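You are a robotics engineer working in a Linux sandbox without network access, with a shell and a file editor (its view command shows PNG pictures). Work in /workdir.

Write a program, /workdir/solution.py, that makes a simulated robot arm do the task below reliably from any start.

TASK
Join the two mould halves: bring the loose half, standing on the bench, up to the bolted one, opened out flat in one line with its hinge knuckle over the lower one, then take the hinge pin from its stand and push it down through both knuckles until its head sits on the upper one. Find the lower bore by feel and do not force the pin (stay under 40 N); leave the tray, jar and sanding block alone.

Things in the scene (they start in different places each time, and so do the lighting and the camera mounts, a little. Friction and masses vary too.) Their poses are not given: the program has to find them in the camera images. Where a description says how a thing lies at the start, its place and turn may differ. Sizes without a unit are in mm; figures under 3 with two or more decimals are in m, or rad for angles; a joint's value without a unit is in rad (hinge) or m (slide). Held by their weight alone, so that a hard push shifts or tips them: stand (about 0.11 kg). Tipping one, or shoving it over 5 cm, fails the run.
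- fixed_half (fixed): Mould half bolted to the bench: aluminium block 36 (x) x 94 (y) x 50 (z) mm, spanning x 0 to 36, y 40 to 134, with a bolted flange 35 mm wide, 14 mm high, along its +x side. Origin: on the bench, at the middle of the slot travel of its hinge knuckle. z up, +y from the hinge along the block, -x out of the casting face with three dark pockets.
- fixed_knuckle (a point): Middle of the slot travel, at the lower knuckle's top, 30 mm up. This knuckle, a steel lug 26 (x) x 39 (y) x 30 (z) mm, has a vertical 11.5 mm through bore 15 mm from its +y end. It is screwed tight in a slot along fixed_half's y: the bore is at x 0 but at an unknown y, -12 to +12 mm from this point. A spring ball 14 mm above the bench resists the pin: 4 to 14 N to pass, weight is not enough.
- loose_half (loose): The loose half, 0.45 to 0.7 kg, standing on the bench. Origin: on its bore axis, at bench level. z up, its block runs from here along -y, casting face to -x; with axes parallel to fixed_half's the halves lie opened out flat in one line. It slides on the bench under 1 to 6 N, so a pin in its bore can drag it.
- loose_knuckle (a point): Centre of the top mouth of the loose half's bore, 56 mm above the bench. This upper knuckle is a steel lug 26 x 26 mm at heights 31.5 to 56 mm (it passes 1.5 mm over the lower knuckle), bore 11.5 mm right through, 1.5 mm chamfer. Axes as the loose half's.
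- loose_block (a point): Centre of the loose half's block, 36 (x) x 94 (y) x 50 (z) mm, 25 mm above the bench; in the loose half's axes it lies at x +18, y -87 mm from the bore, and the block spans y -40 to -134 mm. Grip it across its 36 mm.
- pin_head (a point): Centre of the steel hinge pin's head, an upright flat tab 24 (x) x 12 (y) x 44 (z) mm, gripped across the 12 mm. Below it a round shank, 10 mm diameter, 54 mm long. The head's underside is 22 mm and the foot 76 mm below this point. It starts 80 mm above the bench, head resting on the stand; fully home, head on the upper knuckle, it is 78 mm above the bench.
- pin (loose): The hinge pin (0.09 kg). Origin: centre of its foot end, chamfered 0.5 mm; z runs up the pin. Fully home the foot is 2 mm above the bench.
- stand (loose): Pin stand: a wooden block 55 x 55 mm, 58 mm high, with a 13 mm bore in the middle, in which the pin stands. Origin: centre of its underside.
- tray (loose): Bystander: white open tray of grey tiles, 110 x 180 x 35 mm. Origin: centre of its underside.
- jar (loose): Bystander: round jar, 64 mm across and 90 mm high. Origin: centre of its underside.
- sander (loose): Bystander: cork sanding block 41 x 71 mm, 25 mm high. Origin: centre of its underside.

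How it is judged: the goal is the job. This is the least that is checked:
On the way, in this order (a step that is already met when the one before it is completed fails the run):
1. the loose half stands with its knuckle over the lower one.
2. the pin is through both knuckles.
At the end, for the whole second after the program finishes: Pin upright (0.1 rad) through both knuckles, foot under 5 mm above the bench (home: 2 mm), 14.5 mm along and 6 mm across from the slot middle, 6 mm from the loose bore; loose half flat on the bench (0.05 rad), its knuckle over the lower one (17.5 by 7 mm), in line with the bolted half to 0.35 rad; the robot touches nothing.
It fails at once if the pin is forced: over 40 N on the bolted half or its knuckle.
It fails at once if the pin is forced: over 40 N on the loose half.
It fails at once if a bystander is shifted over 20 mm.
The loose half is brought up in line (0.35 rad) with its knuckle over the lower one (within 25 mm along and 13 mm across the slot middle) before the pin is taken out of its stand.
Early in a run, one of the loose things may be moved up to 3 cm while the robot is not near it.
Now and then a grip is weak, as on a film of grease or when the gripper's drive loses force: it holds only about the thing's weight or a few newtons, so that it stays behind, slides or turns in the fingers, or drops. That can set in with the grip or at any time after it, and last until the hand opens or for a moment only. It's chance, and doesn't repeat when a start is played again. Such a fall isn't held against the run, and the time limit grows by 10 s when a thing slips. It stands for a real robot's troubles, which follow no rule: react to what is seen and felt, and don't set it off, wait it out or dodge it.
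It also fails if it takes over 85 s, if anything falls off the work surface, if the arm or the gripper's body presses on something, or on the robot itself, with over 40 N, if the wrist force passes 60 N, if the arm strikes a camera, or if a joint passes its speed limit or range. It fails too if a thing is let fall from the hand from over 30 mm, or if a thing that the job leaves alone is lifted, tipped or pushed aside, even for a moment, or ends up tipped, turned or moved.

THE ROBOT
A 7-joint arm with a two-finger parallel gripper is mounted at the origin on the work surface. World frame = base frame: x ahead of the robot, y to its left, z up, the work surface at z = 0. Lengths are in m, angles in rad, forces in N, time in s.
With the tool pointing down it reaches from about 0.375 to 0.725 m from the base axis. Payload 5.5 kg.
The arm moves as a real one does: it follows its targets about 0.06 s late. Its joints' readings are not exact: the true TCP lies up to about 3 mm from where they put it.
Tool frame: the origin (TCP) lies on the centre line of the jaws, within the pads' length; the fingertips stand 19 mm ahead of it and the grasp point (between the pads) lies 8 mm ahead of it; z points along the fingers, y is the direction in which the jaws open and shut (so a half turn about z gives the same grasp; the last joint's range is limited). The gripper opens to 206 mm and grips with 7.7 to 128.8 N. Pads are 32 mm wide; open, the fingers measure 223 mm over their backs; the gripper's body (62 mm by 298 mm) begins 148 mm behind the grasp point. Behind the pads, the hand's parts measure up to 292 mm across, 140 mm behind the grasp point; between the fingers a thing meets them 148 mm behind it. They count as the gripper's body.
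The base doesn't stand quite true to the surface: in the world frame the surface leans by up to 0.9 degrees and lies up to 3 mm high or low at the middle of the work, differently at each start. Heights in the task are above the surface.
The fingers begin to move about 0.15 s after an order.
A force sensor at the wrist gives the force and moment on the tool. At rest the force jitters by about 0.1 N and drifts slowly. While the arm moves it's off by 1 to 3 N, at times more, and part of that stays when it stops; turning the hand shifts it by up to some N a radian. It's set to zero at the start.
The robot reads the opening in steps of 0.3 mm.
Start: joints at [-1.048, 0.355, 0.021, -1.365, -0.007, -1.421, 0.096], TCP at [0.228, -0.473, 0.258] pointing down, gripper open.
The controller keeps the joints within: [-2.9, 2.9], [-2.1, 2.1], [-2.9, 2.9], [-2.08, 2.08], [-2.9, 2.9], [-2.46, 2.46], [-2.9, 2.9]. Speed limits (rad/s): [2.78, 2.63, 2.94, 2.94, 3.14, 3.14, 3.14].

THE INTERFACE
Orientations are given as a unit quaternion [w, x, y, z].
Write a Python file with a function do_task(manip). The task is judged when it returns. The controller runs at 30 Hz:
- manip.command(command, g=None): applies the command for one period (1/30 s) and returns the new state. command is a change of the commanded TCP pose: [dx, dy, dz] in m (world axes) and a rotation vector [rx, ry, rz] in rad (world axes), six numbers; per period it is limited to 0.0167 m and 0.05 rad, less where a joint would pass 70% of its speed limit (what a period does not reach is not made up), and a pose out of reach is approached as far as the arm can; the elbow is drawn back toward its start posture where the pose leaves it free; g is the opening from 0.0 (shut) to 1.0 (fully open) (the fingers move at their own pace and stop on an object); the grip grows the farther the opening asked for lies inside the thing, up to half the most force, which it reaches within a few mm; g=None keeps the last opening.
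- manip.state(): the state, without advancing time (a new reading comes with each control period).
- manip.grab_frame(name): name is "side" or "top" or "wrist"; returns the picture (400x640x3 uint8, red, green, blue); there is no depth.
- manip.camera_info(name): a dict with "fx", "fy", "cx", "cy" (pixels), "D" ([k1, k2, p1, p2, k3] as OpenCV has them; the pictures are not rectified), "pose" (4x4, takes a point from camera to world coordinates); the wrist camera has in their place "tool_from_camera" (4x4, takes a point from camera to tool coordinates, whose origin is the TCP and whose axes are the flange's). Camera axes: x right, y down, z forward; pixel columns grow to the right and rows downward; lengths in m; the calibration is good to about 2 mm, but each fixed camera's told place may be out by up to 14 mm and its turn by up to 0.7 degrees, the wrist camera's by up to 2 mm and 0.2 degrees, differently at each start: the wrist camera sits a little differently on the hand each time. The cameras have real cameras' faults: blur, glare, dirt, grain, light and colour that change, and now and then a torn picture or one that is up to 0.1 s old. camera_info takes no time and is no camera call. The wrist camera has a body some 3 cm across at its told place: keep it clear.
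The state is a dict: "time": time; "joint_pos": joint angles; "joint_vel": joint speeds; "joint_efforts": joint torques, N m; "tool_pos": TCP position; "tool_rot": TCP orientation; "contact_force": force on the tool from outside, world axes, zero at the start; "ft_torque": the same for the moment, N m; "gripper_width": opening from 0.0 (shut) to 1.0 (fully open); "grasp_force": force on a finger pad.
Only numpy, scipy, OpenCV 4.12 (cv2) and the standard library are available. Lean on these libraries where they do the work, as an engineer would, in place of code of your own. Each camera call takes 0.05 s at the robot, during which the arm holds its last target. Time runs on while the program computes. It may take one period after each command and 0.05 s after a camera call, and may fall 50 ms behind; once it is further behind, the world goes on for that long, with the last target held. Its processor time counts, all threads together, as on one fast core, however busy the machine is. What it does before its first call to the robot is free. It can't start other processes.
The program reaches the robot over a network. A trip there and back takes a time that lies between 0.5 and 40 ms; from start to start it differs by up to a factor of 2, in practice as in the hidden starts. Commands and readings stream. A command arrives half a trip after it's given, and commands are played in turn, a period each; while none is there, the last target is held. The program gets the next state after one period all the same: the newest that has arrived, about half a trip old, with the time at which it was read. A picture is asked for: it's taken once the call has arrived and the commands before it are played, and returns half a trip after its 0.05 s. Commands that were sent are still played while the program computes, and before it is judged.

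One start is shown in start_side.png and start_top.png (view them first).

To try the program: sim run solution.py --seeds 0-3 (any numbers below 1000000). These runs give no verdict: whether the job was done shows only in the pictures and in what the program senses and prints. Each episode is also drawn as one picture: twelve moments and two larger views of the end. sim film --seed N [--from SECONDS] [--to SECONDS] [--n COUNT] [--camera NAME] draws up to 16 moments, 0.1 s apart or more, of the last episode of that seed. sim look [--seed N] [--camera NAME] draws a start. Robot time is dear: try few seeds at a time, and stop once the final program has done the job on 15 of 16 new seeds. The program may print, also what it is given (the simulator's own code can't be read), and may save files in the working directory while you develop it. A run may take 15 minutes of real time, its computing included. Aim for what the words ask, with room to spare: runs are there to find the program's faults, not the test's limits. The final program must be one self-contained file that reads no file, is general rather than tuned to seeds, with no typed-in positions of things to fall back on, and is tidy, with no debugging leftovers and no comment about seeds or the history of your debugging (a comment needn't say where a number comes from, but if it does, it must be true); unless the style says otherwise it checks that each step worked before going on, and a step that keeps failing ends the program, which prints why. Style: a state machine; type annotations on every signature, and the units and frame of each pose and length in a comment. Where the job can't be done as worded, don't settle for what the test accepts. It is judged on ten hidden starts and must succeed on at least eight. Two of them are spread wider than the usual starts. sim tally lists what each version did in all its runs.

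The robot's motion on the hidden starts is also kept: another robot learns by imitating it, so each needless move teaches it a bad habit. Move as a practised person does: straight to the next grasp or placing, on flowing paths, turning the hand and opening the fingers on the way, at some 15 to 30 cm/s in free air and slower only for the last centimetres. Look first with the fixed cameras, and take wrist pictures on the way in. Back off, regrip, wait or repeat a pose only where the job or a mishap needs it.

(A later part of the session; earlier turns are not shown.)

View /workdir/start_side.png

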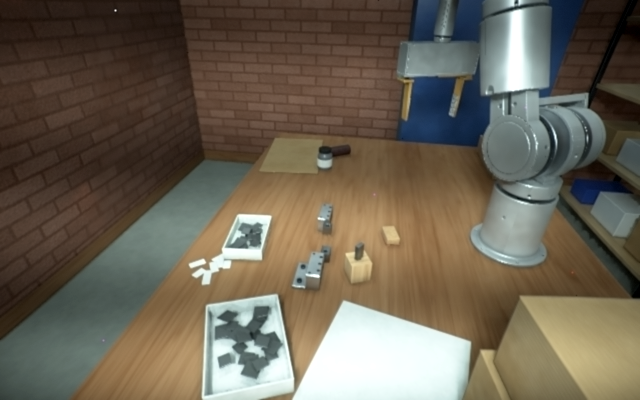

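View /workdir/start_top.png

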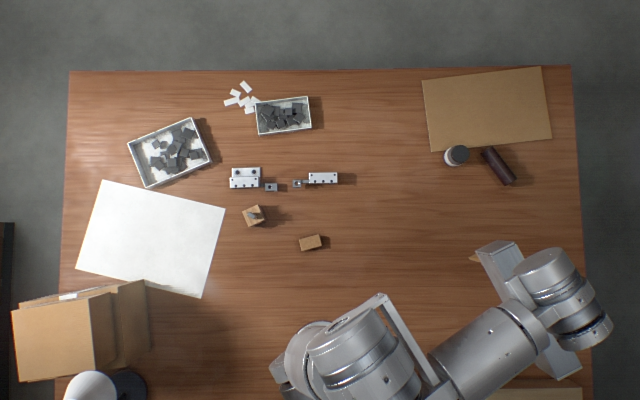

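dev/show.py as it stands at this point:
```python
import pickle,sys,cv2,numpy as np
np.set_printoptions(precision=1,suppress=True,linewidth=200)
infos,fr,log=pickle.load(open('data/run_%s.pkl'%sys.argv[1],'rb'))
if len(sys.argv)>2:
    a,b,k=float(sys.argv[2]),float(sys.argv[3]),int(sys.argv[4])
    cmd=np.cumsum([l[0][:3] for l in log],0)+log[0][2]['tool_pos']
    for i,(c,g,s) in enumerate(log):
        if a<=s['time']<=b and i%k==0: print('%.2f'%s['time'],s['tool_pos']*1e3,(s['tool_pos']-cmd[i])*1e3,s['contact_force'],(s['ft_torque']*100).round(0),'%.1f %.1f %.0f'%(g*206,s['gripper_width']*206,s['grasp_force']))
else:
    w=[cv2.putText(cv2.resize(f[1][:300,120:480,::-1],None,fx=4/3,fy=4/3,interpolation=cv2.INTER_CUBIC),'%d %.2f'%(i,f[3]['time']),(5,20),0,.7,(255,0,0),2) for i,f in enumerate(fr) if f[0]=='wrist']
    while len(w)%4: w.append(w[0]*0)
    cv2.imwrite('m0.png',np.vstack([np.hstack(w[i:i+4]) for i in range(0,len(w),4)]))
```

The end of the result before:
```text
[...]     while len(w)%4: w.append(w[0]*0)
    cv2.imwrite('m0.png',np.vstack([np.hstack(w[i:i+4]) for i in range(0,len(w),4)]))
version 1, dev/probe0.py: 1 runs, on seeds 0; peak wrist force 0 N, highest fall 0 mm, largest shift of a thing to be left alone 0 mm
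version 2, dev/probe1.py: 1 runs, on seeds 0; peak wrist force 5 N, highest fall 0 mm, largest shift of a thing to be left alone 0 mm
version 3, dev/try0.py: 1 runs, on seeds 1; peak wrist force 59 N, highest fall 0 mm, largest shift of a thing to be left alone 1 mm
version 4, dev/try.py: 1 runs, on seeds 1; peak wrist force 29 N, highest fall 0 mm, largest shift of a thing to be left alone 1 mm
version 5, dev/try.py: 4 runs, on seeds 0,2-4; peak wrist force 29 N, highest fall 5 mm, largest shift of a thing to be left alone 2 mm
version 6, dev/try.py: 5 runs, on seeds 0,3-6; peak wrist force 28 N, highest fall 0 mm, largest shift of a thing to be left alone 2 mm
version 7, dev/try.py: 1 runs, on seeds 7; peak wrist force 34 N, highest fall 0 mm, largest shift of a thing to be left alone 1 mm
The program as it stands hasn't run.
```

```bash
cd /workdir && cat -n solution.py | sed -n '258,272p;786,850p'
```

```bash
cd /workdir && cat -n solution.py | sed -n '1094,1300p'; ls -t dev/data | head -20; ls
```

```text
   258	                      None, cv2.INTER_LINEAR, borderMode=cv2.BORDER_REPLICATE) for side in (-3, -1, 1, 3))
   259	        lighter, greyer = brightness(inner - outer), greyness(far_in) - greyness(far_out)
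   260	        by_cue = [np.tanh(np.maximum(greyer, 0) / 12) * (np.abs(lighter) + 0.15 * np.abs(greyer)), lighter, np.abs(inner - outer).mean(axis=2)]
   261	        return pixels, normals, np.choose(shape.cues[:, None], by_cue)
   262	
   263	    def edges(self, shape: Shape, pose: Pose, span: float) -> tuple[Array, Array, Array, Array]:
   264	        """Seek each of the shape's points up to span pixels along its normal.
   265	
   266	        Returns the pixels found (N, 2), the normals (N, 2), a weight (N,) that is zero for hidden
   267	        or missing edges, and which points are in view (N,).
   268	        """
   269	        steps = np.arange(-span - 0.5, span + 0.6, 0.5)
   270	        pixels, normals, strength = self.contrast(shape, pose, steps)
   271	        best = 1 + np.argmax((strength * np.exp(-0.5 * (steps / span) ** 2))[:, 1:-1], axis=1)
   272	        before, peak, after = (strength[np.arange(len(best)), best + k] for k in (-1, 0, 1))
   786	    def grip(self, width: float, squeeze: float) -> bool:
   787	        """Close on a thing of this width (m), ordering squeeze (m) less; True if it is there."""
   788	        arm = self.arm
   789	        arm.opening = width - squeeze
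   790	        arm.run(1.0, lambda: arm.state["grasp_force"] < 7.0 or arm.width > width + MM)
   791	        return abs(arm.width - width) < 1.5 * MM and arm.state["grasp_force"] > 0.5
   792	
   793	    def let_go(self, opening: float) -> None:
   794	        """Open to opening (m) and wait until the pads are clear."""
   795	        arm = self.arm
   796	        clear = min(arm.width + 12 * MM, opening - 2 * MM)
   797	        arm.opening = opening
   798	        arm.run(1.0, lambda: arm.width < clear)
   799	
   800	    # ------------------------------------------------------------------------ the loose half
   801	
   802	    def half_grasp(self) -> Array:
   803	        """The hand pose that grips the loose half, with the camera over its knuckle."""
   804	        return np.r_[self.loose.to_world(HALF_GRIP), wrapped(self.loose.yaw + np.pi / 2)]
   805	
   806	    def reach_half(self) -> State:
   807	        """Go to the loose half."""
   808	        def aim(view: View, doubt: float) -> Optional[Array]:
   809	            loose, = view.fit([(LOOSE, search_near(view, LOOSE, self.loose, doubt, 4 * doubt))], 3 * MM)
   810	            if loose.score < GOOD_FIT:
   811	                return None
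   812	            if doubt < WIDE_DOUBT:   # a stale picture from a sinking hand makes things look too low
   813	                loose = replace(loose, pos=np.r_[loose.pos[:2], max(loose.pos[2], self.loose.pos[2] - 2 * MM)])
   814	            self.loose = loose
   815	            return self.half_grasp()
   816	
   817	        if self.reach(self.half_grasp(), HALF_OPENING, aim):
   818	            return State.GRIP_HALF
   819	        self.loose = None
   820	        return self.setback("the loose half isn't under the hand", State.SURVEY)
   821	
   822	    def grip_half(self) -> State:
   823	        """Grip the block lightly."""
   824	        arm = self.arm
   825	        self.tare = arm.steady_force
   826	        if not self.grip(HALF_WIDTH, HALF_SQUEEZE):
   827	            self.let_go(HALF_OPENING)
   828	            return self.setback("the block isn't between the pads", State.REACH_HALF)
   829	        arm.run(0.1)
   830	        self.grip_height = float(arm.pose[2])
   831	        return State.SIGHT_KNUCKLES
   832	
   833	    def sight_knuckles(self) -> State:
   834	        """Measure the held half and the lower knuckle while the hand is still."""
   835	        arm = self.arm
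   836	        view = arm.look()
   837	        loose, = view.fit([(LOOSE, search_near(view, LOOSE, self.half_in_hand(), 12 * MM, 0.06))], 3 * MM)
   838	        if loose.score < GOOD_FIT:
   839	            return self.setback("the held half isn't seen", State.SIGHT_KNUCKLES)
   840	        # The pads have centred the block, so any sideways offset that it shows is the camera's own.
   841	        across = turned([0.0, 1.0, 0.0], arm.pictured[3])
   842	        error = float(np.clip((loose.to_world(HALF_GRIP) - arm.pictured[:3]) @ across, -3.5 * MM, 3.5 * MM))
   843	        arm.mount[1, 3] += error
   844	        view.centre = view.centre - error * across
   845	        self.loose = replace(loose, pos=loose.pos - error * across)
   846	        if self.lower is not None:
   847	            return State.CARRY_HALF
   848	
   849	        view.block(self.loose.to_world(UPPER_LUG_SOLID))
   850	        bench = self.loose.pos[2] - (arm.pictured[2] - self.grip_height)
```

```text
  1094	    def enter_upper_bore(self) -> State:
  1095	        """Take a last look, and lower the pin into the upper bore."""
  1096	        arm = self.arm
  1097	        view = arm.look()
  1098	        self.check_slip(view, 15 * MM, 15 * MM)
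  1099	        self.sight_halves(view, 0.012)
  1100	        bore = self.loose.to_world(UP * UPPER_TOP)
  1101	        self.steer_foot(bore)
  1102	        if self.probing is not None:
  1103	            arm.finish()
  1104	        self.tare = arm.steady_force
  1105	        entered = self.feed(UPPER_TOP - 9 * MM, ENTRY_FORCE)
  1106	        if not self.has_pin():
  1107	            return self.setback("the pin slipped from the pads", State.FIND_LOST_PIN)
  1108	        if entered:
  1109	            self.probing = None
  1110	            return State.ENTER_LOWER_BORE
  1111	        self.back_off(bore, UPPER_TOP - 1.5 * MM, 1.8 * MM)   # the touch tips the knuckle onto the lower one
  1112	        return self.setback("the pin met the upper knuckle", State.ENTER_UPPER_BORE)
  1113	
  1114	    def enter_lower_bore(self) -> State:
  1115	        """See where the shank has put the loose half, which shows where the foot is."""
  1116	        arm = self.arm
  1117	        before = self.fixed.to_local(self.loose.pos)
  1118	        view = arm.look()
  1119	        if self.check_slip(view, 20 * MM, 25 * MM) and self.foot_height() > UPPER_TOP - 4 * MM:
  1120	            return self.setback("the pin slid up in the pads short of the bore", State.ENTER_UPPER_BORE)
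  1121	        if self.sight_halves(view, 0.008):
  1122	            bore = self.loose.to_world(UP * 44 * MM)
  1123	            pushed = turned(self.fixed.to_local(self.loose.pos) - before, self.fixed.yaw) * [1, 1, 0]
  1124	            # A shank that has pushed the half lies against that side of the bore.
  1125	            aside = 1.5 * pushed if np.linalg.norm(pushed) > 0.4 * MM else 0.5 * (self.foot_at(arm.pictured) - bore) * [1, 1, 0]
  1126	            shank = bore + aside * min(1.0, BORE_PLAY / max(np.linalg.norm(aside), 1e-6))
  1127	            self.foot[:2] = turned(shank - arm.pictured[:3], -arm.pictured[3])[:2]
  1128	        return State.FEEL_FOR_BORE
  1129	
  1130	    def feel_for_bore(self) -> State:
  1131	        """Draw the half by the pin to the likeliest place of the lower bore, and feel whether it is there."""
  1132	        bore = self.lower.to_world(UP * LOWER_TOP)
  1133	        self.steer_foot(bore)
  1134	        if self.feed(LOWER_TOP - 7 * MM, TOUCH_FORCE):
  1135	            return State.PRESS_HOME
  1136	        if self.foot_height() > LOWER_TOP + 12 * MM:
  1137	            return self.setback("the pin is stuck in the upper bore", State.REGRIP_PIN)
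  1138	        self.back_off(bore, LOWER_TOP, 1.1 * MM)
  1139	        return self.setback("the pin met the lower knuckle", State.FEEL_FOR_BORE)
  1140	
  1141	    def press_home(self) -> State:
  1142	        """Push the pin past the spring ball until its head sits on the upper knuckle."""
  1143	        arm = self.arm
  1144	        self.probing = None
  1145	        stopped = not (self.feed(HOME + 5 * MM, BALL_FORCE)
  1146	                       and self.feed(HOME - 20 * MM, max(self.push(), 0.0) + SEAT_FORCE))
  1147	        arm.stop_sinking()
  1148	        held = self.has_pin()
  1149	        if held:
  1150	            arm.opening = PIN_OPENING   # the picture is taken before the fingers begin to move
  1151	            self.check_slip(arm.look(), 15 * MM, 42 * MM)
  1152	        if held and stopped and self.foot_height() < HOME + 6 * MM:
  1153	            return State.WITHDRAW
  1154	        return self.setback("the head isn't seated", State.REGRIP_PIN)
  1155	
  1156	    def regrip_pin(self) -> State:
  1157	        """Let go of the pin where it stands in the hinge, and grip it afresh."""
  1158	        arm = self.arm
  1159	        self.let_go(PIN_OPENING)
  1160	        # The hand goes to where it can grip a pin at any height from home to on the lower knuckle.
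  1161	        self.foot[2], self.tab_height = -PIN_GRIP, TAB_TOP - PIN_GRIP
  1162	        way = np.r_[self.loose.to_world(UP * 18 * MM) - self.foot_at(arm.goal), 0.0]
  1163	        arm.move_by(way, travel_time(way))
  1164	        arm.finish(early=0.15)
  1165	        if not self.grip(TAB_WIDTH, PIN_SQUEEZE):
  1166	            return self.setback("the pin isn't in the hinge", State.FIND_LOST_PIN)
  1167	        self.check_slip(arm.look(), 20 * MM, 20 * MM)
  1168	        self.tare, self.probing = arm.steady_force, None
  1169	        return State.FEEL_FOR_BORE if self.foot_height() > LOWER_TOP - 7 * MM else State.PRESS_HOME
  1170	
  1171	    def find_lost_pin(self) -> State:
  1172	        """Stop, and go back for the pin."""
  1173	        self.arm.brake()
  1174	        self.let_go(PIN_OPENING)
  1175	        self.arm.finish()
  1176	        return State.REACH_PIN
  1177	
  1178	    def withdraw(self) -> State:
  1179	        """Let go, and lift the hand clear of the pin."""
  1180	        self.let_go(PIN_OPENING)
  1181	        self.arm.move_by(HEIGHT * 0.06, 0.9)
  1182	        self.arm.finish()
  1183	        return State.DONE
  1184	
  1185	
  1186	def do_task(manip: Any) -> None:
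  1187	    """Do the job, or stop and say why it can't be done."""
  1188	    job = Job(manip)
  1189	    try:
  1190	        job.run()
  1191	        print("done: the pin is home")
  1192	    except GiveUp as reason:
  1193	        job.arm.brake()
  1194	        job.arm.run(0.5)
  1195	        print(f"gave up: {reason}")
ev_abc356a.pkl
run_abc356a.pkl
ev_5f722a.pkl
run_5f722a.pkl
ev_eb8137.pkl
run_eb8137.pkl
ev_f981ae.pkl
run_f981ae.pkl
ev_0214a8.pkl
run_0214a8.pkl
ev_dfb932.pkl
run_dfb932.pkl
ev_93cdb3.pkl
run_93cdb3.pkl
ev_7b5a88.pkl
run_7b5a88.pkl
run_7b5a88e6.pkl
p1.pkl
p0_1799220873.pkl
dev
pics
solution.py
start_side.png
start_top.png
```

```bash
cd /workdir/dev && python3 - <<'E'
import pickle
ev=pickle.load(open('data/ev_abc356a.pkl','rb'))
for e in ev:
    if e[0]=='state': print(e[1],'%.1f %.1f'%(e[2],e[3]))
E
```

```text
look 0.0 0.0
reach_half 0.0 4.3
grip_half 4.3 4.8
sight_knuckles 4.8 4.9
draw_nearer 4.9 6.4
sight_knuckles 6.4 6.5
carry_half 6.5 7.3
set_down_half 7.3 8.3
release_half 8.3 8.7
reach_pin 8.7 12.5
grip_pin 12.5 13.0
carry_pin 13.0 13.8
find_lost_pin 13.8 14.1
reach_pin 14.1 16.4
grip_pin 16.4 16.9
carry_pin 16.9 19.4
aim_pin 19.4 20.1
enter_upper_bore 20.1 21.6
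enter_upper_bore 21.6 23.7
enter_lower_bore 23.7 23.8
feel_for_bore 23.8 25.8
press_home 25.8 27.5
withdraw 27.5 28.6
```

```bash
cd /workdir/dev && python3 show.py abc356a 20.5 27.8 1
```

```text
20.51 [600.5  13.5 149.5] [ 0.  -0.4  2. ] [-3.   0.8 -1.3] [ 0. 11.  3.] 8.0 11.8 64
20.54 [600.3  13.5 148.7] [-0.2 -0.3  1.8] [-3.1  1.2 -1.2] [1. 9. 4.] 8.0 11.8 64
20.57 [600.2  13.6 148. ] [-0.3 -0.3  1.5] [-2.5  0.5 -1.1] [1. 8. 3.] 8.0 11.8 64
20.61 [600.2  13.6 147.4] [-0.3 -0.3  1.4] [-2.3  1.  -1.1] [0. 8. 3.] 8.0 11.8 64
20.64 [600.3  13.6 146.9] [-0.2 -0.3  1.4] [-2.5  1.  -1. ] [1. 7. 3.] 8.0 11.8 64
20.68 [600.4  13.6 146.4] [-0.1 -0.3  1.5] [-2.8  1.6  4.8] [31. 27.  4.] 8.0 11.8 64
20.71 [600.5  13.6 146.1] [ 0.1 -0.3  1.6] [-3.5  1.8  5.2] [40. 28.  4.] 8.0 11.8 64
20.74 [600.7  13.6 145.7] [ 0.3 -0.2  1.8] [-3.2  2.   5.9] [46. 28.  4.] 8.0 11.8 64
20.77 [601.   13.7 145.4] [ 0.5 -0.2  1.9] [-3.1  2.3  7.6] [53. 29.  3.] 8.0 11.8 64
20.81 [601.1  13.7 145. ] [ 0.7 -0.2  2.1] [-4.1  2.7 18.8] [62. 75.  4.] 8.0 11.8 64
20.84 [601.2  13.6 144.8] [ 0.7 -0.3  0.2] [-5.1  3.5 27. ] [ 94. 116.   4.] 8.0 11.8 64
20.88 [601.2  13.5 144.6] [ 0.8 -0.3 -0.3] [-6.   4.1 30.6] [115. 124.   3.] 8.0 11.8 64
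20.91 [601.3  13.5 144.5] [ 0.9 -0.4 -1.1] [-6.1  4.2 30.2] [117. 142.   3.] 8.0 11.8 64
20.94 [601.4  13.5 144.4] [ 1.  -0.4 -2.3] [-6.9  4.  31.7] [115. 176.   3.] 8.0 11.8 64
20.98 [601.6  13.5 144.4] [ 1.1 -0.3 -3.5] [-7.7  4.  33.5] [115. 208.   4.] 8.0 11.8 64
21.01 [601.6  13.5 144.3] [ 1.1 -0.3 -4.7] [-6.5  4.5 34.2] [123. 182.   2.] 8.0 11.8 64
21.04 [601.3  13.5 144.4] [ 0.8 -0.3 -5.3] [-4.2  3.8 26. ] [115.  71.   3.] 8.0 11.8 64
21.07 [601.   13.6 144.6] [ 0.6 -0.3 -5.4] [-2.7  3.  16.3] [80. 12.  3.] 8.0 11.8 64
21.11 [600.9  13.6 144.9] [ 0.4 -0.3 -5.1] [-2.2  2.7 11.1] [52. -4.  3.] 8.0 11.8 64
21.14 [600.8  13.6 145.2] [ 0.4 -0.3 -4.9] [-2.1  2.1  8.9] [41. -3.  3.] 8.0 11.8 64
21.18 [600.8  13.6 145.3] [ 0.3 -0.2 -4.7] [-2.4  1.9  7.8] [39.  2.  3.] 8.0 11.8 64
21.21 [600.9  13.6 145.3] [ 0.4 -0.3 -4.7] [-2.7  2.   7.2] [39. 11.  4.] 8.0 11.8 64
21.24 [601.   13.6 145.4] [ 0.5 -0.3 -4.7] [-2.6  1.9  6.9] [40. 13.  3.] 8.0 11.8 64
21.27 [601.1  13.6 145.4] [ 0.7 -0.3 -4.7] [-2.9  1.9  6.6] [41. 19.  3.] 8.0 11.8 64
21.31 [601.2  13.6 145.4] [ 0.8 -0.3 -4.6] [-2.8  2.2  6. ] [41. 25.  3.] 8.0 11.8 64
21.34 [601.4  13.6 145.4] [ 0.9 -0.2 -4.6] [-3.5  2.   5.7] [37. 32.  4.] 8.0 11.8 64
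21.38 [601.5  13.6 145.5] [ 1.  -0.2 -4.6] [-3.2  1.9  5.1] [27. 33.  3.] 8.0 11.8 64
21.41 [601.6  13.6 145.6] [ 1.2 -0.3 -4.5] [-3.   1.3  4.8] [16. 24.  3.] 8.0 11.8 64
21.44 [601.8  13.6 145.7] [ 1.3 -0.3 -4.4] [-2.9  1.2  4.3] [ 7. 21.  3.] 8.0 11.8 64
21.48 [601.9  13.5 145.8] [ 2.2 -0.2 -7.5] [-2.4  0.6  3.5] [-14.  10.   3.] 8.0 11.8 64
21.51 [601.6  13.4 146.2] [ 1.8 -0.4 -7.1] [-0.7  0.4  1.1] [-19. -24.   3.] 8.0 11.8 64
21.54 [600.3  13.2 147.1] [ 0.6 -0.5 -6.2] [-2.3  1.  -2.1] [-2.  8.  3.] 8.0 11.8 64
21.57 [599.2  13.2 148.4] [-0.5 -0.5 -5. ] [-3.3  0.9 -1.2] [-2. 16.  3.] 8.0 11.8 64
21.61 [598.8  13.2 149.6] [-0.9 -0.5 -3.7] [-2.9  0.8 -1. ] [-0. 14.  4.] 8.0 11.8 64
21.64 [599.   13.3 150.7] [-0.7 -0.5 -2.6] [-2.8  1.1 -1.1] [ 0. 10.  4.] 8.0 11.8 64
21.76 [599.9  13.4 152.7] [ 0.1 -0.3 -0.6] [-2.   1.  -0.7] [-0.  0.  3.] 8.0 11.8 64
21.79 [599.7  13.5 152.8] [-0.1 -0.3 -0.5] [-2.3  0.8 -1. ] [1. 6. 4.] 8.0 11.8 64
21.82 [599.5  13.5 152.9] [-0.4 -0.3 -0.4] [-2.4  1.  -0.9] [4. 8. 3.] 8.0 11.8 64
21.86 [599.4  13.4 152.9] [-0.6 -0.5 -0.4] [-2.3  0.8 -0.9] [-0.  8.  3.] 8.0 11.8 64
21.89 [599.4  13.2 152.9] [-0.8 -0.6 -0.4] [-2.4  0.8 -0.8] [-2.  6.  3.] 8.0 11.8 64
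21.93 [599.4  13.2 152.9] [-1.1 -0.7 -0.4] [-2.1  0.8 -1. ] [-2.  5.  3.] 8.0 11.8 64
21.96 [599.4  13.3 152.9] [-1.4 -0.7 -0.5] [-2.5  0.8 -1.2] [-2.  6.  3.] 8.0 11.8 64
21.99 [599.4  13.4 152.9] [-1.8 -0.7 -0.5] [-2.7  1.1 -1.3] [-1.  9.  3.] 8.0 11.8 64
22.02 [599.7  13.5 153. ] [-2.  -0.7 -0.3] [-2.9  1.1 -1.1] [-1. 10.  4.] 8.0 11.8 64
22.06 [600.1  13.7 153.3] [-2.  -0.6 -0. ] [-2.7  0.7 -1.3] [0. 9. 3.] 8.0 11.8 64
22.09 [600.7  13.8 153.8] [-1.7 -0.6  0.4] [-2.8  1.  -1.2] [0. 9. 3.] 8.0 11.8 64
22.12 [601.5  14.  154.3] [-1.3 -0.5  1. ] [-2.4  0.7 -1.6] [-0.  8.  4.] 8.0 11.8 64
22.16 [602.4  14.1 154.9] [-0.7 -0.4  1.5] [-2.7  0.8 -1.1] [1. 5. 4.] 8.0 11.8 64
22.19 [603.2  14.2 155.4] [-0.  -0.4  2.1] [-2.2  1.2 -0.8] [1. 4. 3.] 8.0 11.8 64
22.23 [603.9  14.3 155.8] [ 0.5 -0.3  2.5] [-2.4  1.6 -0.6] [1. 4. 4.] 8.0 11.8 64
22.26 [604.4  14.3 156.1] [ 1.  -0.3  2.8] [-2.   1.  -0.6] [-0.  3.  3.] 8.0 11.8 64
22.29 [604.7  14.4 156.3] [ 1.3 -0.2  3. ] [-2.1  0.6 -0.7] [-1.  3.  4.] 8.0 11.8 64
22.32 [604.8  14.4 156.3] [ 1.4 -0.2  2.9] [-2.4  0.7 -1. ] [1. 6. 4.] 8.0 11.8 64
22.36 [604.9  14.4 156.3] [ 0.5 -0.3  5.3] [-2.4  0.9 -1.1] [-0.  7.  3.] 8.0 11.8 64
22.39 [604.9  14.4 156.2] [ 0.6 -0.3  5.3] [-2.5  0.9  0.3] [0. 4. 4.] 8.0 11.8 64
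22.43 [604.8  14.3 155.6] [ 0.5 -0.4  4.9] [-2.   0.5 -0.3] [-0. 10.  4.] 8.0 11.8 64
22.46 [604.7  14.2 154.9] [ 0.4 -0.4  4.2] [-2.5  0.4 -1.2] [-1.  6.  4.] 8.0 11.8 64
22.49 [604.6  14.2 154.1] [ 0.2 -0.4  3.4] [-2.2  0.7 -1.5] [-0.  6.  2.] 8.0 11.8 64
22.52 [604.5  14.2 153.4] [ 0.1 -0.4  2.9] [-2.5  0.7 -1.2] [-0.  6.  4.] 8.0 11.8 64
22.56 [604.4  14.3 153. ] [ 0.  -0.4  2.5] [-2.4  1.  -1.4] [-0.  6.  3.] 8.0 11.8 64
22.59 [604.4  14.3 152.7] [ 0.1 -0.4  2.3] [-2.7  0.9 -1. ] [-0. 10.  3.] 8.0 11.8 64
22.62 [604.6  14.3 152.5] [ 0.2 -0.4  2.1] [-2.5  1.  -0.8] [1. 5. 4.] 8.0 11.8 64
22.66 [604.8  14.3 152.3] [ 0.4 -0.3  2. ] [-2.   1.  -0.8] [2. 3. 3.] 8.0 11.8 64
22.69 [604.9  14.3 152. ] [ 0.5 -0.3  1.8] [-1.9  1.1 -1. ] [1. 2. 3.] 8.0 11.8 64
22.73 [604.8  14.3 151.7] [ 0.4 -0.3  1.8] [-2.2  0.9 -1. ] [0. 5. 4.] 8.0 11.8 64
22.76 [604.7  14.3 151.3] [ 0.3 -0.4  1.8] [-2.3  0.9 -0.9] [0. 6. 3.] 8.0 11.8 64
22.79 [604.6  14.3 151. ] [ 0.2 -0.4  1.8] [-2.4  1.2 -0.8] [-0.  7.  3.] 8.0 11.8 64
22.82 [604.5  14.3 150.6] [ 0.1 -0.4  1.7] [-2.6  1.  -0.6] [-0.  6.  4.] 8.0 11.8 64
22.86 [604.5  14.3 150.2] [ 0.1 -0.4  1.7] [-2.5  1.2 -0.9] [-0.  6.  3.] 8.0 11.8 64
22.89 [604.4  14.3 149.8] [ 0.1 -0.4  1.7] [-2.4  1.5 -0.8] [0. 6. 4.] 8.0 11.8 64
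22.93 [604.4  14.3 149.5] [ 0.1 -0.4  1.8] [-2.4  1.2 -0.9] [-0.  7.  3.] 8.0 11.8 64
22.96 [604.4  14.3 149.1] [ 0.1 -0.4  1.8] [-2.5  1.  -1.1] [-0.  6.  4.] 8.0 11.8 64
22.99 [604.4  14.3 148.8] [ 0.1 -0.4  1.8] [-2.4  0.8 -0.7] [1. 5. 3.] 8.0 11.8 64
23.02 [604.4  14.3 148.4] [ 0.1 -0.4  1.7] [-2.6  0.9 -1.2] [0. 6. 3.] 8.0 11.8 64
23.06 [604.4  14.3 147.9] [ 0.1 -0.4  1.7] [-2.8  1.  -1.1] [-0.  6.  3.] 8.0 11.8 64
23.09 [604.4  14.3 147.5] [ 0.1 -0.4  1.7] [-2.6  1.3 -0.6] [0. 6. 4.] 8.0 11.8 64
23.12 [604.5  14.3 147. ] [ 0.1 -0.4  1.7] [-2.6  1.  -0.8] [0. 7. 4.] 8.0 11.8 64
23.16 [604.5  14.3 146.6] [ 0.1 -0.4  1.7] [-2.7  1.1 -0.9] [1. 6. 3.] 8.0 11.8 64
23.19 [604.5  14.3 146.1] [ 0.1 -0.4  1.6] [-2.4  1.4 -0.9] [0. 6. 3.] 8.0 11.8 64
23.23 [604.5  14.3 145.6] [ 0.2 -0.3  1.6] [-2.3  1.4 -0.7] [0. 5. 3.] 8.0 11.8 64
23.26 [604.5  14.3 145.1] [ 0.1 -0.4  1.6] [-2.4  0.8 -0.7] [-0.  6.  3.] 8.0 11.8 64
23.29 [604.5  14.3 144.6] [ 0.1 -0.4  1.6] [-2.6  0.6 -1.2] [-0.  6.  4.] 8.0 11.8 64
23.32 [604.5  14.3 144.1] [ 0.1 -0.4  1.6] [-2.4  0.8 -1.6] [-0.  5.  4.] 8.0 11.8 64
23.36 [604.5  14.3 143.6] [ 0.1 -0.4  1.6] [-2.4  0.6 -1.2] [-1.  7.  3.] 8.0 11.8 64
23.39 [604.4  14.3 143. ] [ 0.1 -0.4  1.6] [-2.7  0.9 -1. ] [0. 7. 4.] 8.0 11.8 64
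23.43 [604.4  14.3 142.5] [ 0.1 -0.4  1.6] [-2.7  1.  -1. ] [0. 6. 4.] 8.0 11.8 64
23.46 [604.4  14.3 142. ] [ 0.1 -0.4  1.7] [-2.7  1.1 -1.3] [-1.  7.  4.] 8.0 11.8 64
23.49 [604.5  14.3 141.5] [ 0.1 -0.4  1.8] [-2.6  1.1 -1.2] [-0.  6.  4.] 8.0 11.8 64
23.52 [604.5  14.3 140.9] [ 0.1 -0.4  1.9] [-2.4  1.  -1.4] [-0.  7.  4.] 8.0 11.8 64
23.56 [604.5  14.3 140.4] [ 0.2 -0.4  2. ] [-2.6  0.9 -0.7] [-0.  7.  3.] 8.0 11.8 64
23.59 [604.6  14.3 139.8] [ 0.2 -0.4  2.1] [-2.3  1.  -0.7] [-0.  6.  4.] 8.0 11.8 64
23.62 [604.6  14.3 139.1] [ 0.2 -0.4  2.2] [-2.2  1.1 -0.9] [-0.  6.  3.] 8.0 11.8 64
23.66 [604.6  14.3 138.4] [ 0.2 -0.4  2.2] [-2.4  0.5 -0.7] [1. 5. 3.] 8.0 11.8 64
23.69 [604.6  14.3 137.7] [ 0.2 -0.4  1.5] [-2.3  0.8 -0.9] [0. 6. 3.] 8.0 11.8 64
23.81 [603.9  14.3 136. ] [-0.5 -0.4  0.5] [-2.3  0.9 -1.5] [-2.  3.  3.] 8.0 11.8 64
23.84 [603.9  14.3 135.9] [-0.5 -0.4  1.2] [-2.6  0.8 -0.9] [-3.  3.  4.] 8.0 11.8 64
23.88 [604.2  14.3 135.9] [-0.2 -0.4  1.9] [-2.4  1.1 -0.5] [0. 9. 4.] 8.0 11.8 64
23.91 [604.7  14.3 135.7] [ 0.3 -0.3  2.4] [-2.5  0.8 -0.8] [-0.  6.  4.] 8.0 11.8 64
23.94 [605.1  14.3 135.3] [ 0.7 -0.3  2.5] [-2.   1.1 -0.9] [0. 3. 3.] 8.0 11.8 64
23.98 [605.3  14.3 134.6] [ 0.8 -0.3  2.1] [-2.   1.1 -0.9] [-1.  2.  4.] 8.0 11.8 64
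24.01 [605.1  14.3 133.9] [ 0.6 -0.3  2. ] [-2.3  0.9 -1.3] [1. 3. 3.] 8.0 11.8 64
24.04 [604.8  14.2 133.2] [ 0.3 -0.3  1.9] [-2.6  0.8 -1.3] [-2.  7.  4.] 8.0 11.8 64
24.07 [604.6  14.2 132.5] [-0.1 -0.3  1.7] [-2.2  0.6 -1.4] [-0.  9.  3.] 8.0 11.8 64
24.11 [604.5  14.2 131.9] [-0.2 -0.3  1.6] [-2.5  1.  -0.7] [1. 9. 3.] 8.0 11.8 64
24.14 [604.5  14.2 131.3] [-0.2 -0.3  1.5] [-2.5  0.7 -1. ] [0. 8. 3.] 8.0 11.8 64
24.18 [604.6  14.2 130.7] [-0.1 -0.3  1.5] [-2.1  0.7 -0.7] [1. 6. 3.] 8.0 11.8 64
24.21 [604.7  14.1 130.1] [-0.  -0.3  1.4] [-2.2  1.  -0.8] [0. 5. 4.] 8.0 11.8 64
24.24 [604.7  14.1 129.6] [ 0.  -0.4  1.3] [-2.4  0.8 -0.8] [0. 5. 4.] 8.0 11.8 64
24.27 [604.8  14.1 129.2] [ 0.1 -0.4  1.3] [-2.1  1.1 -0.8] [0. 5. 4.] 8.0 11.8 64
24.31 [604.8  14.1 128.8] [ 0.1 -0.4  1.2] [-2.2  0.9 -0.7] [-0.  5.  3.] 8.0 11.8 64
24.34 [604.8  14.  128.4] [ 0.1 -0.4  1.1] [-2.5  0.8 -0.8] [1. 5. 3.] 8.0 11.8 64
24.38 [604.8  14.  128. ] [ 0.1 -0.4  1.1] [-2.6  0.8 -0.8] [0. 6. 4.] 8.0 11.8 64
24.41 [604.8  14.  127.7] [ 0.1 -0.4  1.1] [-2.4  0.9 -1.2] [0. 5. 2.] 8.0 11.8 64
24.44 [604.8  14.1 127.3] [ 0.1 -0.4  1.1] [-2.7  0.8 -0.8] [0. 6. 3.] 8.0 11.8 64
24.48 [604.8  14.1 127.1] [ 0.1 -0.4  1.1] [-2.5  0.7 -1.2] [-0.  7.  3.] 8.0 11.8 64
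24.51 [604.8  14.1 126.8] [ 0.1 -0.4  1.1] [-2.6  0.8 -1. ] [-1.  5.  3.] 8.0 11.8 64
24.54 [604.8  14.1 126.5] [ 0.2 -0.4  1.2] [-2.4  0.7 -1.1] [0. 6. 3.] 8.0 11.8 64
24.57 [604.9  14.1 126.2] [ 0.2 -0.3  1.2] [-2.7  0.7 -1. ] [0. 6. 3.] 8.0 11.8 64
24.61 [604.9  14.1 125.9] [ 0.2 -0.3  1.1] [-2.6  0.7 -0.9] [0. 7. 3.] 8.0 11.8 64
24.64 [604.9  14.1 125.6] [ 0.2 -0.3  1.1] [-2.6  1.  -0.8] [-0.  8.  4.] 8.0 11.8 64
24.68 [604.9  14.1 125.3] [ 0.2 -0.3  1.2] [-2.5  0.9 -0.9] [-0.  6.  4.] 8.0 11.8 64
24.71 [604.9  14.1 125. ] [ 0.2 -0.4  1.1] [-2.7  0.6 -0.9] [0. 6. 4.] 8.0 11.8 64
24.74 [604.9  14.1 124.7] [ 0.2 -0.3  1.2] [-2.4  0.7 -0.7] [-0.  6.  4.] 8.0 11.8 64
24.77 [604.9  14.1 124.4] [ 0.2 -0.4  1.1] [-2.6  1.2 -0.8] [0. 6. 4.] 8.0 11.8 64
24.81 [604.9  14.1 124.1] [ 0.2 -0.3  1.1] [-2.3  1.  -1. ] [-1.  5.  4.] 8.0 11.8 64
24.84 [604.9  14.1 123.8] [ 0.2 -0.4  1.2] [-2.5  1.  -1. ] [-0.  6.  3.] 8.0 11.8 64
24.88 [604.9  14.1 123.5] [ 0.2 -0.4  1.1] [-2.4  0.8 -1. ] [-0.  6.  2.] 8.0 11.8 64
24.91 [604.9  14.1 123.2] [ 0.2 -0.4  1.1] [-2.4  0.8 -0.7] [-1.  5.  4.] 8.0 11.8 64
24.94 [604.8  14.1 122.9] [ 0.2 -0.4  1.1] [-2.   1.1 -1.1] [-0.  5.  4.] 8.0 11.8 64
24.98 [604.8  14.1 122.6] [ 0.1 -0.4  1.1] [-2.3  1.  -0.8] [1. 5. 3.] 8.0 11.8 64
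25.01 [604.8  14.1 122.3] [ 0.1 -0.4  1.1] [-2.2  1.  -0.9] [-0.  6.  3.] 8.0 11.8 64
25.04 [604.8  14.1 122. ] [ 0.1 -0.4  1.1] [-2.5  0.8 -0.9] [-0.  6.  3.] 8.0 11.8 64
25.07 [604.8  14.1 121.7] [ 0.1 -0.4  1.1] [-2.7  0.7 -1. ] [-1.  6.  3.] 8.0 11.8 64
25.11 [604.8  14.1 121.4] [ 0.1 -0.4  1.1] [-2.4  0.7 -0.8] [-1.  6.  3.] 8.0 11.8 64
25.14 [604.8  14.1 121.1] [ 0.1 -0.4  1.1] [-2.6  0.8 -0.7] [0. 6. 4.] 8.0 11.8 64
25.18 [604.8  14.1 120.8] [ 0.1 -0.4  1.1] [-2.7  0.8 -1.2] [-0.  6.  3.] 8.0 11.8 64
25.21 [604.8  14.1 120.4] [ 0.1 -0.3  1.1] [-2.4  0.9 -0.9] [-6.  8.  3.] 8.0 11.8 64
25.24 [604.8  14.1 120.1] [ 0.1 -0.4  1.1] [-2.3  0.7 -0.6] [-8.  7.  4.] 8.0 11.8 64
25.27 [604.8  14.  119.8] [ 0.1 -0.4  1.1] [-2.4  0.7 -0.9] [-8.  7.  4.] 8.0 11.8 64
25.31 [604.8  14.  119.5] [ 0.1 -0.4  1.1] [-2.5  0.8 -0.7] [-7.  7.  3.] 8.0 11.8 64
25.34 [604.8  14.  119.2] [ 0.1 -0.4  1.1] [-2.1  1.  -0.7] [-8.  7.  4.] 8.0 11.8 64
25.38 [604.8  14.  118.9] [ 0.1 -0.4  1.1] [-2.3  0.6 -0.4] [-9.  7.  3.] 8.0 11.8 64
25.41 [604.8  14.  118.6] [ 0.1 -0.4  1.1] [-2.3  0.5 -0.7] [-10.   8.   3.] 8.0 11.8 64
25.44 [604.8  14.  118.3] [ 0.1 -0.4  1.1] [-2.3  0.8 -0.8] [-10.   7.   3.] 8.0 11.8 64
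25.48 [604.8  14.  118. ] [ 0.1 -0.4  1.1] [-2.4  0.7 -0.4] [-12.   7.   3.] 8.0 11.8 64
25.51 [604.8  14.1 117.7] [ 0.1 -0.4  1.1] [-2.4  0.7 -0.6] [-11.   7.   3.] 8.0 11.8 64
25.54 [604.8  14.  117.4] [ 0.1 -0.4  1.1] [-2.7  0.4 -0.4] [-12.   8.   4.] 8.0 11.8 64
25.57 [604.8  14.  117.1] [ 0.1 -0.4  1.2] [-2.7  0.5 -0.4] [-13.   8.   4.] 8.0 11.8 64
25.61 [604.8  14.  116.8] [ 0.1 -0.4  1.3] [-2.4  0.3 -0.4] [-13.   8.   3.] 8.0 11.8 64
25.64 [604.8  14.  116.4] [ 0.2 -0.4  1.4] [-2.5  0.5 -0.7] [-15.   8.   3.] 8.0 11.8 64
25.68 [604.9  14.  116.1] [ 0.2 -0.4  1.5] [-2.5  0.6 -0.4] [-16.   9.   3.] 8.0 11.8 64
25.71 [604.9  14.1 115.7] [ 0.2 -0.4  1.6] [-2.4  0.5 -0.5] [-15.   8.   4.] 8.0 11.8 64
25.74 [604.9  14.  115.3] [ 0.2 -0.4  1.7] [-2.5  0.5 -0.4] [-16.   8.   3.] 8.0 11.8 64
25.77 [604.9  14.  114.8] [ 0.2 -0.4  1.8] [-2.7  0.5 -0.8] [-16.   8.   3.] 8.0 11.8 64
25.81 [604.9  14.1 114.3] [ 0.2 -0.4  1.8] [-2.8  0.7 -0.8] [-16.   9.   5.] 8.0 11.8 64
25.84 [604.9  14.1 113.8] [ 0.2 -0.4  2. ] [-2.7  0.6 -0.7] [-16.   9.   3.] 8.0 11.8 64
25.88 [604.9  14.1 113.2] [ 0.2 -0.4  2.1] [-2.4  0.8 -1. ] [-16.   8.   3.] 8.0 11.8 64
25.91 [604.9  14.1 112.5] [ 0.2 -0.4  2.2] [-2.4  0.5 -1. ] [-15.   8.   4.] 8.0 11.8 64
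25.94 [604.9  14.1 111.8] [ 0.2 -0.4  2.3] [-2.7  0.7 -0.8] [-15.  10.   4.] 8.0 11.8 64
25.98 [604.9  14.1 111.1] [ 0.2 -0.4  2.4] [-2.5  0.9 -1.1] [-15.   8.   3.] 8.0 11.8 64
26.01 [604.9  14.1 110.3] [ 0.2 -0.4  2.4] [-2.3  0.5 -1.3] [-15.   8.   3.] 8.0 11.8 64
26.04 [604.9  14.1 109.5] [ 0.2 -0.4  2.3] [-2.4  0.6 -0.9] [-13.   8.   4.] 8.0 11.8 64
26.07 [604.8  14.1 108.7] [ 0.1 -0.3  2.3] [-2.9  0.7 -0.4] [-9. 22.  4.] 8.0 11.8 64
26.11 [604.7  14.1 107.8] [-0.  -0.3  2.2] [-3.8  0.8  1.2] [ 8. 74.  4.] 8.0 11.8 64
26.14 [604.4  14.1 106.9] [-0.3 -0.3  2.2] [-4.4  0.4  1.1] [-14.  81.   4.] 8.0 11.8 64
26.18 [604.3  14.1 106.1] [-0.4 -0.3  2.2] [-4.2 -0.2  1. ] [-32.  70.   3.] 8.0 11.8 64
26.21 [604.3  14.1 105.3] [-0.4 -0.3  2.1] [-4.3 -0.4  0.6] [-44.  74.   4.] 8.0 11.8 64
26.24 [604.3  14.1 104.5] [-0.4 -0.3  2. ] [-4.6 -0.3  0.1] [-51.  85.   3.] 8.0 11.8 64
26.27 [604.3  14.1 103.7] [-0.4 -0.4  1.9] [-4.9  0.1  0.1] [-26.  89.   3.] 8.0 11.8 64
26.31 [604.3  14.1 102.9] [-0.4 -0.4  1.7] [-4.6  0.5  0. ] [-13.  92.   4.] 8.0 11.8 64
26.34 [604.3  14.1 102.1] [-0.4 -0.4  1.5] [-4.7  0.9  0.6] [-18.  87.   3.] 8.0 11.8 64
26.38 [604.3  14.1 101.5] [-0.4 -0.4  1.4] [-4.9  0.5  0.3] [-24.  90.   3.] 8.0 11.8 64
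26.41 [604.3  14.1 100.9] [-0.4 -0.4  1.2] [-5.1  0.3  0.3] [-29.  94.   4.] 8.0 11.8 64
26.44 [604.3  14.1 100.4] [-0.4 -0.3  1.2] [-5.   0.   0.1] [-33.  97.   4.] 8.0 11.8 64
26.48 [604.3  14.1  99.9] [-0.3 -0.3  1.1] [-5.   0.1 -0. ] [-35. 103.   4.] 8.0 11.8 64
26.51 [604.4  14.2  99.5] [-0.3 -0.3  1. ] [-5.2 -0.1 -0. ] [-36. 108.   4.] 8.0 11.8 64
26.54 [604.4  14.2  99.1] [-0.3 -0.3  1. ] [-5.1 -0.3 -0.1] [-37. 113.   3.] 8.0 11.8 64
26.57 [604.5  14.2  98.8] [-0.2 -0.3  1. ] [-4.9  0.1 -0.3] [-36. 116.   4.] 8.0 11.8 64
26.61 [604.5  14.2  98.5] [-0.2 -0.3  1. ] [-5.6  0.4  0.4] [-24. 120.   5.] 8.0 11.8 64
26.64 [604.5  14.1  98.2] [-0.2 -0.3  1. ] [-5.6  0.8  0.2] [  6. 131.   3.] 8.0 11.8 64
26.68 [604.5  14.1  98. ] [-0.2 -0.3  1. ] [-5.7  1.1 -0.3] [ 12. 135.   5.] 8.0 11.8 64
26.71 [604.5  14.1  97.7] [-0.2 -0.3  1. ] [-6.2  1.2 -0.2] [ 12. 137.   4.] 8.0 11.8 64
26.74 [604.6  14.1  97.4] [-0.1 -0.3  1. ] [-5.9  1.3 -0.2] [ 11. 136.   4.] 8.0 11.8 64
26.77 [604.6  14.1  97.2] [-0.1 -0.3  1. ] [-5.9  1.3 -0. ] [ 12. 137.   3.] 8.0 11.8 64
26.81 [604.6  14.1  96.9] [-0.1 -0.3  1.1] [-6.4  1.5 -0.3] [ 11. 137.   3.] 8.0 11.8 64
26.84 [604.6  14.2  96.7] [-0.1 -0.3  1. ] [-6.   1.1 -0.3] [ -0. 137.   4.] 8.0 11.8 64
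26.88 [604.6  14.2  96.4] [-0.  -0.2  1. ] [-5.8  0.8 -0. ] [ -4. 133.   4.] 8.0 11.8 64
26.91 [604.7  14.2  96.1] [ 0.  -0.3  1.1] [-6.1  1.5 -0.2] [ 18. 143.   4.] 8.0 11.8 64
26.94 [604.7  14.2  95.8] [ 0.  -0.3  1. ] [-6.3  1.4 -0.5] [ 17. 144.   5.] 8.0 11.8 64
26.98 [604.7  14.2  95.6] [ 0.1 -0.2  1. ] [-6.2  1.  -0.5] [ 11. 142.   4.] 8.0 11.8 64
27.01 [604.8  14.2  95.3] [ 0.1 -0.3  1. ] [-6.   1.3 -0.1] [ 15. 142.   4.] 8.0 11.8 64
27.04 [604.8  14.2  95. ] [ 0.1 -0.3  1. ] [-6.3  1.4 -0.5] [ 22. 144.   4.] 8.0 11.8 64
27.07 [604.8  14.2  94.8] [ 0.1 -0.3  1. ] [-6.2  1.7 -0.3] [ 26. 146.   3.] 8.0 11.8 64
27.11 [604.8  14.2  94.5] [ 0.1 -0.3  1. ] [-6.5  1.7 -0.3] [ 27. 147.   5.] 8.0 11.8 64
27.14 [604.7  14.2  94.2] [ 0.1 -0.3  1. ] [-6.3  1.4  0. ] [ 27. 147.   4.] 8.0 11.8 64
27.18 [604.7  14.2  93.9] [ 0.1 -0.3  1. ] [-6.6  1.6 -0.3] [ 25. 147.   4.] 8.0 11.8 64
27.21 [604.8  14.2  93.7] [ 0.1 -0.3  1. ] [-6.   1.5 -0.1] [ 24. 146.   4.] 8.0 11.8 64
27.24 [604.8  14.2  93.4] [ 0.1 -0.3  1. ] [-6.2  1.4 -0.1] [ 23. 145.   4.] 8.0 11.8 64
27.27 [604.8  14.2  93.1] [ 0.1 -0.3  1. ] [-6.2  1.3 -0.2] [ 21. 145.   4.] 8.0 11.8 64
27.31 [604.8  14.2  92.8] [ 0.1 -0.2  1. ] [-6.1  1.4 -0.3] [ 21. 145.   3.] 8.0 11.8 64
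27.34 [604.8  14.2  92.6] [ 0.1 -0.3  1.1] [-6.6  2.7  5.3] [ 55. 159.   4.] 8.0 11.8 64
27.38 [604.9  14.1  92.4] [ 0.2 -0.3  1.1] [-6.9  3.4  6. ] [ 83. 168.   3.] 8.0 11.8 64
27.41 [605.   14.1  92.3] [ 0.3 -0.3  1.1] [-7.2  3.3  7.5] [ 86. 181.   4.] 8.0 11.8 64
27.44 [605.   14.1  92.1] [ 0.3 -0.3 -0.5] [-7.3  4.4  8.6] [112. 184.   3.] 40.0 11.8 64
27.55 [605.1  14.3  92. ] [ 0.4 -0.2 -0.6] [-7.6  2.3  6.6] [ 43. 196.   3.] 40.0 11.8 64
27.58 [605.1  14.3  92.1] [ 0.4 -0.2 -0.6] [-7.7  2.4  6.6] [ 42. 198.   4.] 40.0 11.8 64
27.62 [605.2  14.2  92.1] [ 0.5 -0.2 -0.6] [-2.9  1.   0.1] [-1. 14.  3.] 40.0 14.7 0
27.65 [605.2  14.2  92.1] [ 0.5 -0.3 -0.6] [-2.7  0.9  0.1] [1. 7. 3.] 40.0 20.3 0
27.68 [605.2  14.1  92.1] [ 0.5 -0.3 -0.6] [-2.5  1.2 -0.1] [3. 8. 4.] 40.0 27.6 0
27.72 [605.2  14.1  92.1] [ 0.5 -0.4 -0.6] [-2.6  0.9 -0.3] [0. 7. 3.] 40.0 33.7 0
27.75 [605.2  14.   92.1] [ 0.5 -0.4 -0.8] [-2.7  0.8 -0.3] [-1.  6.  3.] 40.0 36.9 0
27.78 [605.2  14.   92.1] [ 0.5 -0.5 -1.1] [-2.5  1.   0.2] [-1.  6.  3.] 40.0 38.5 0
```

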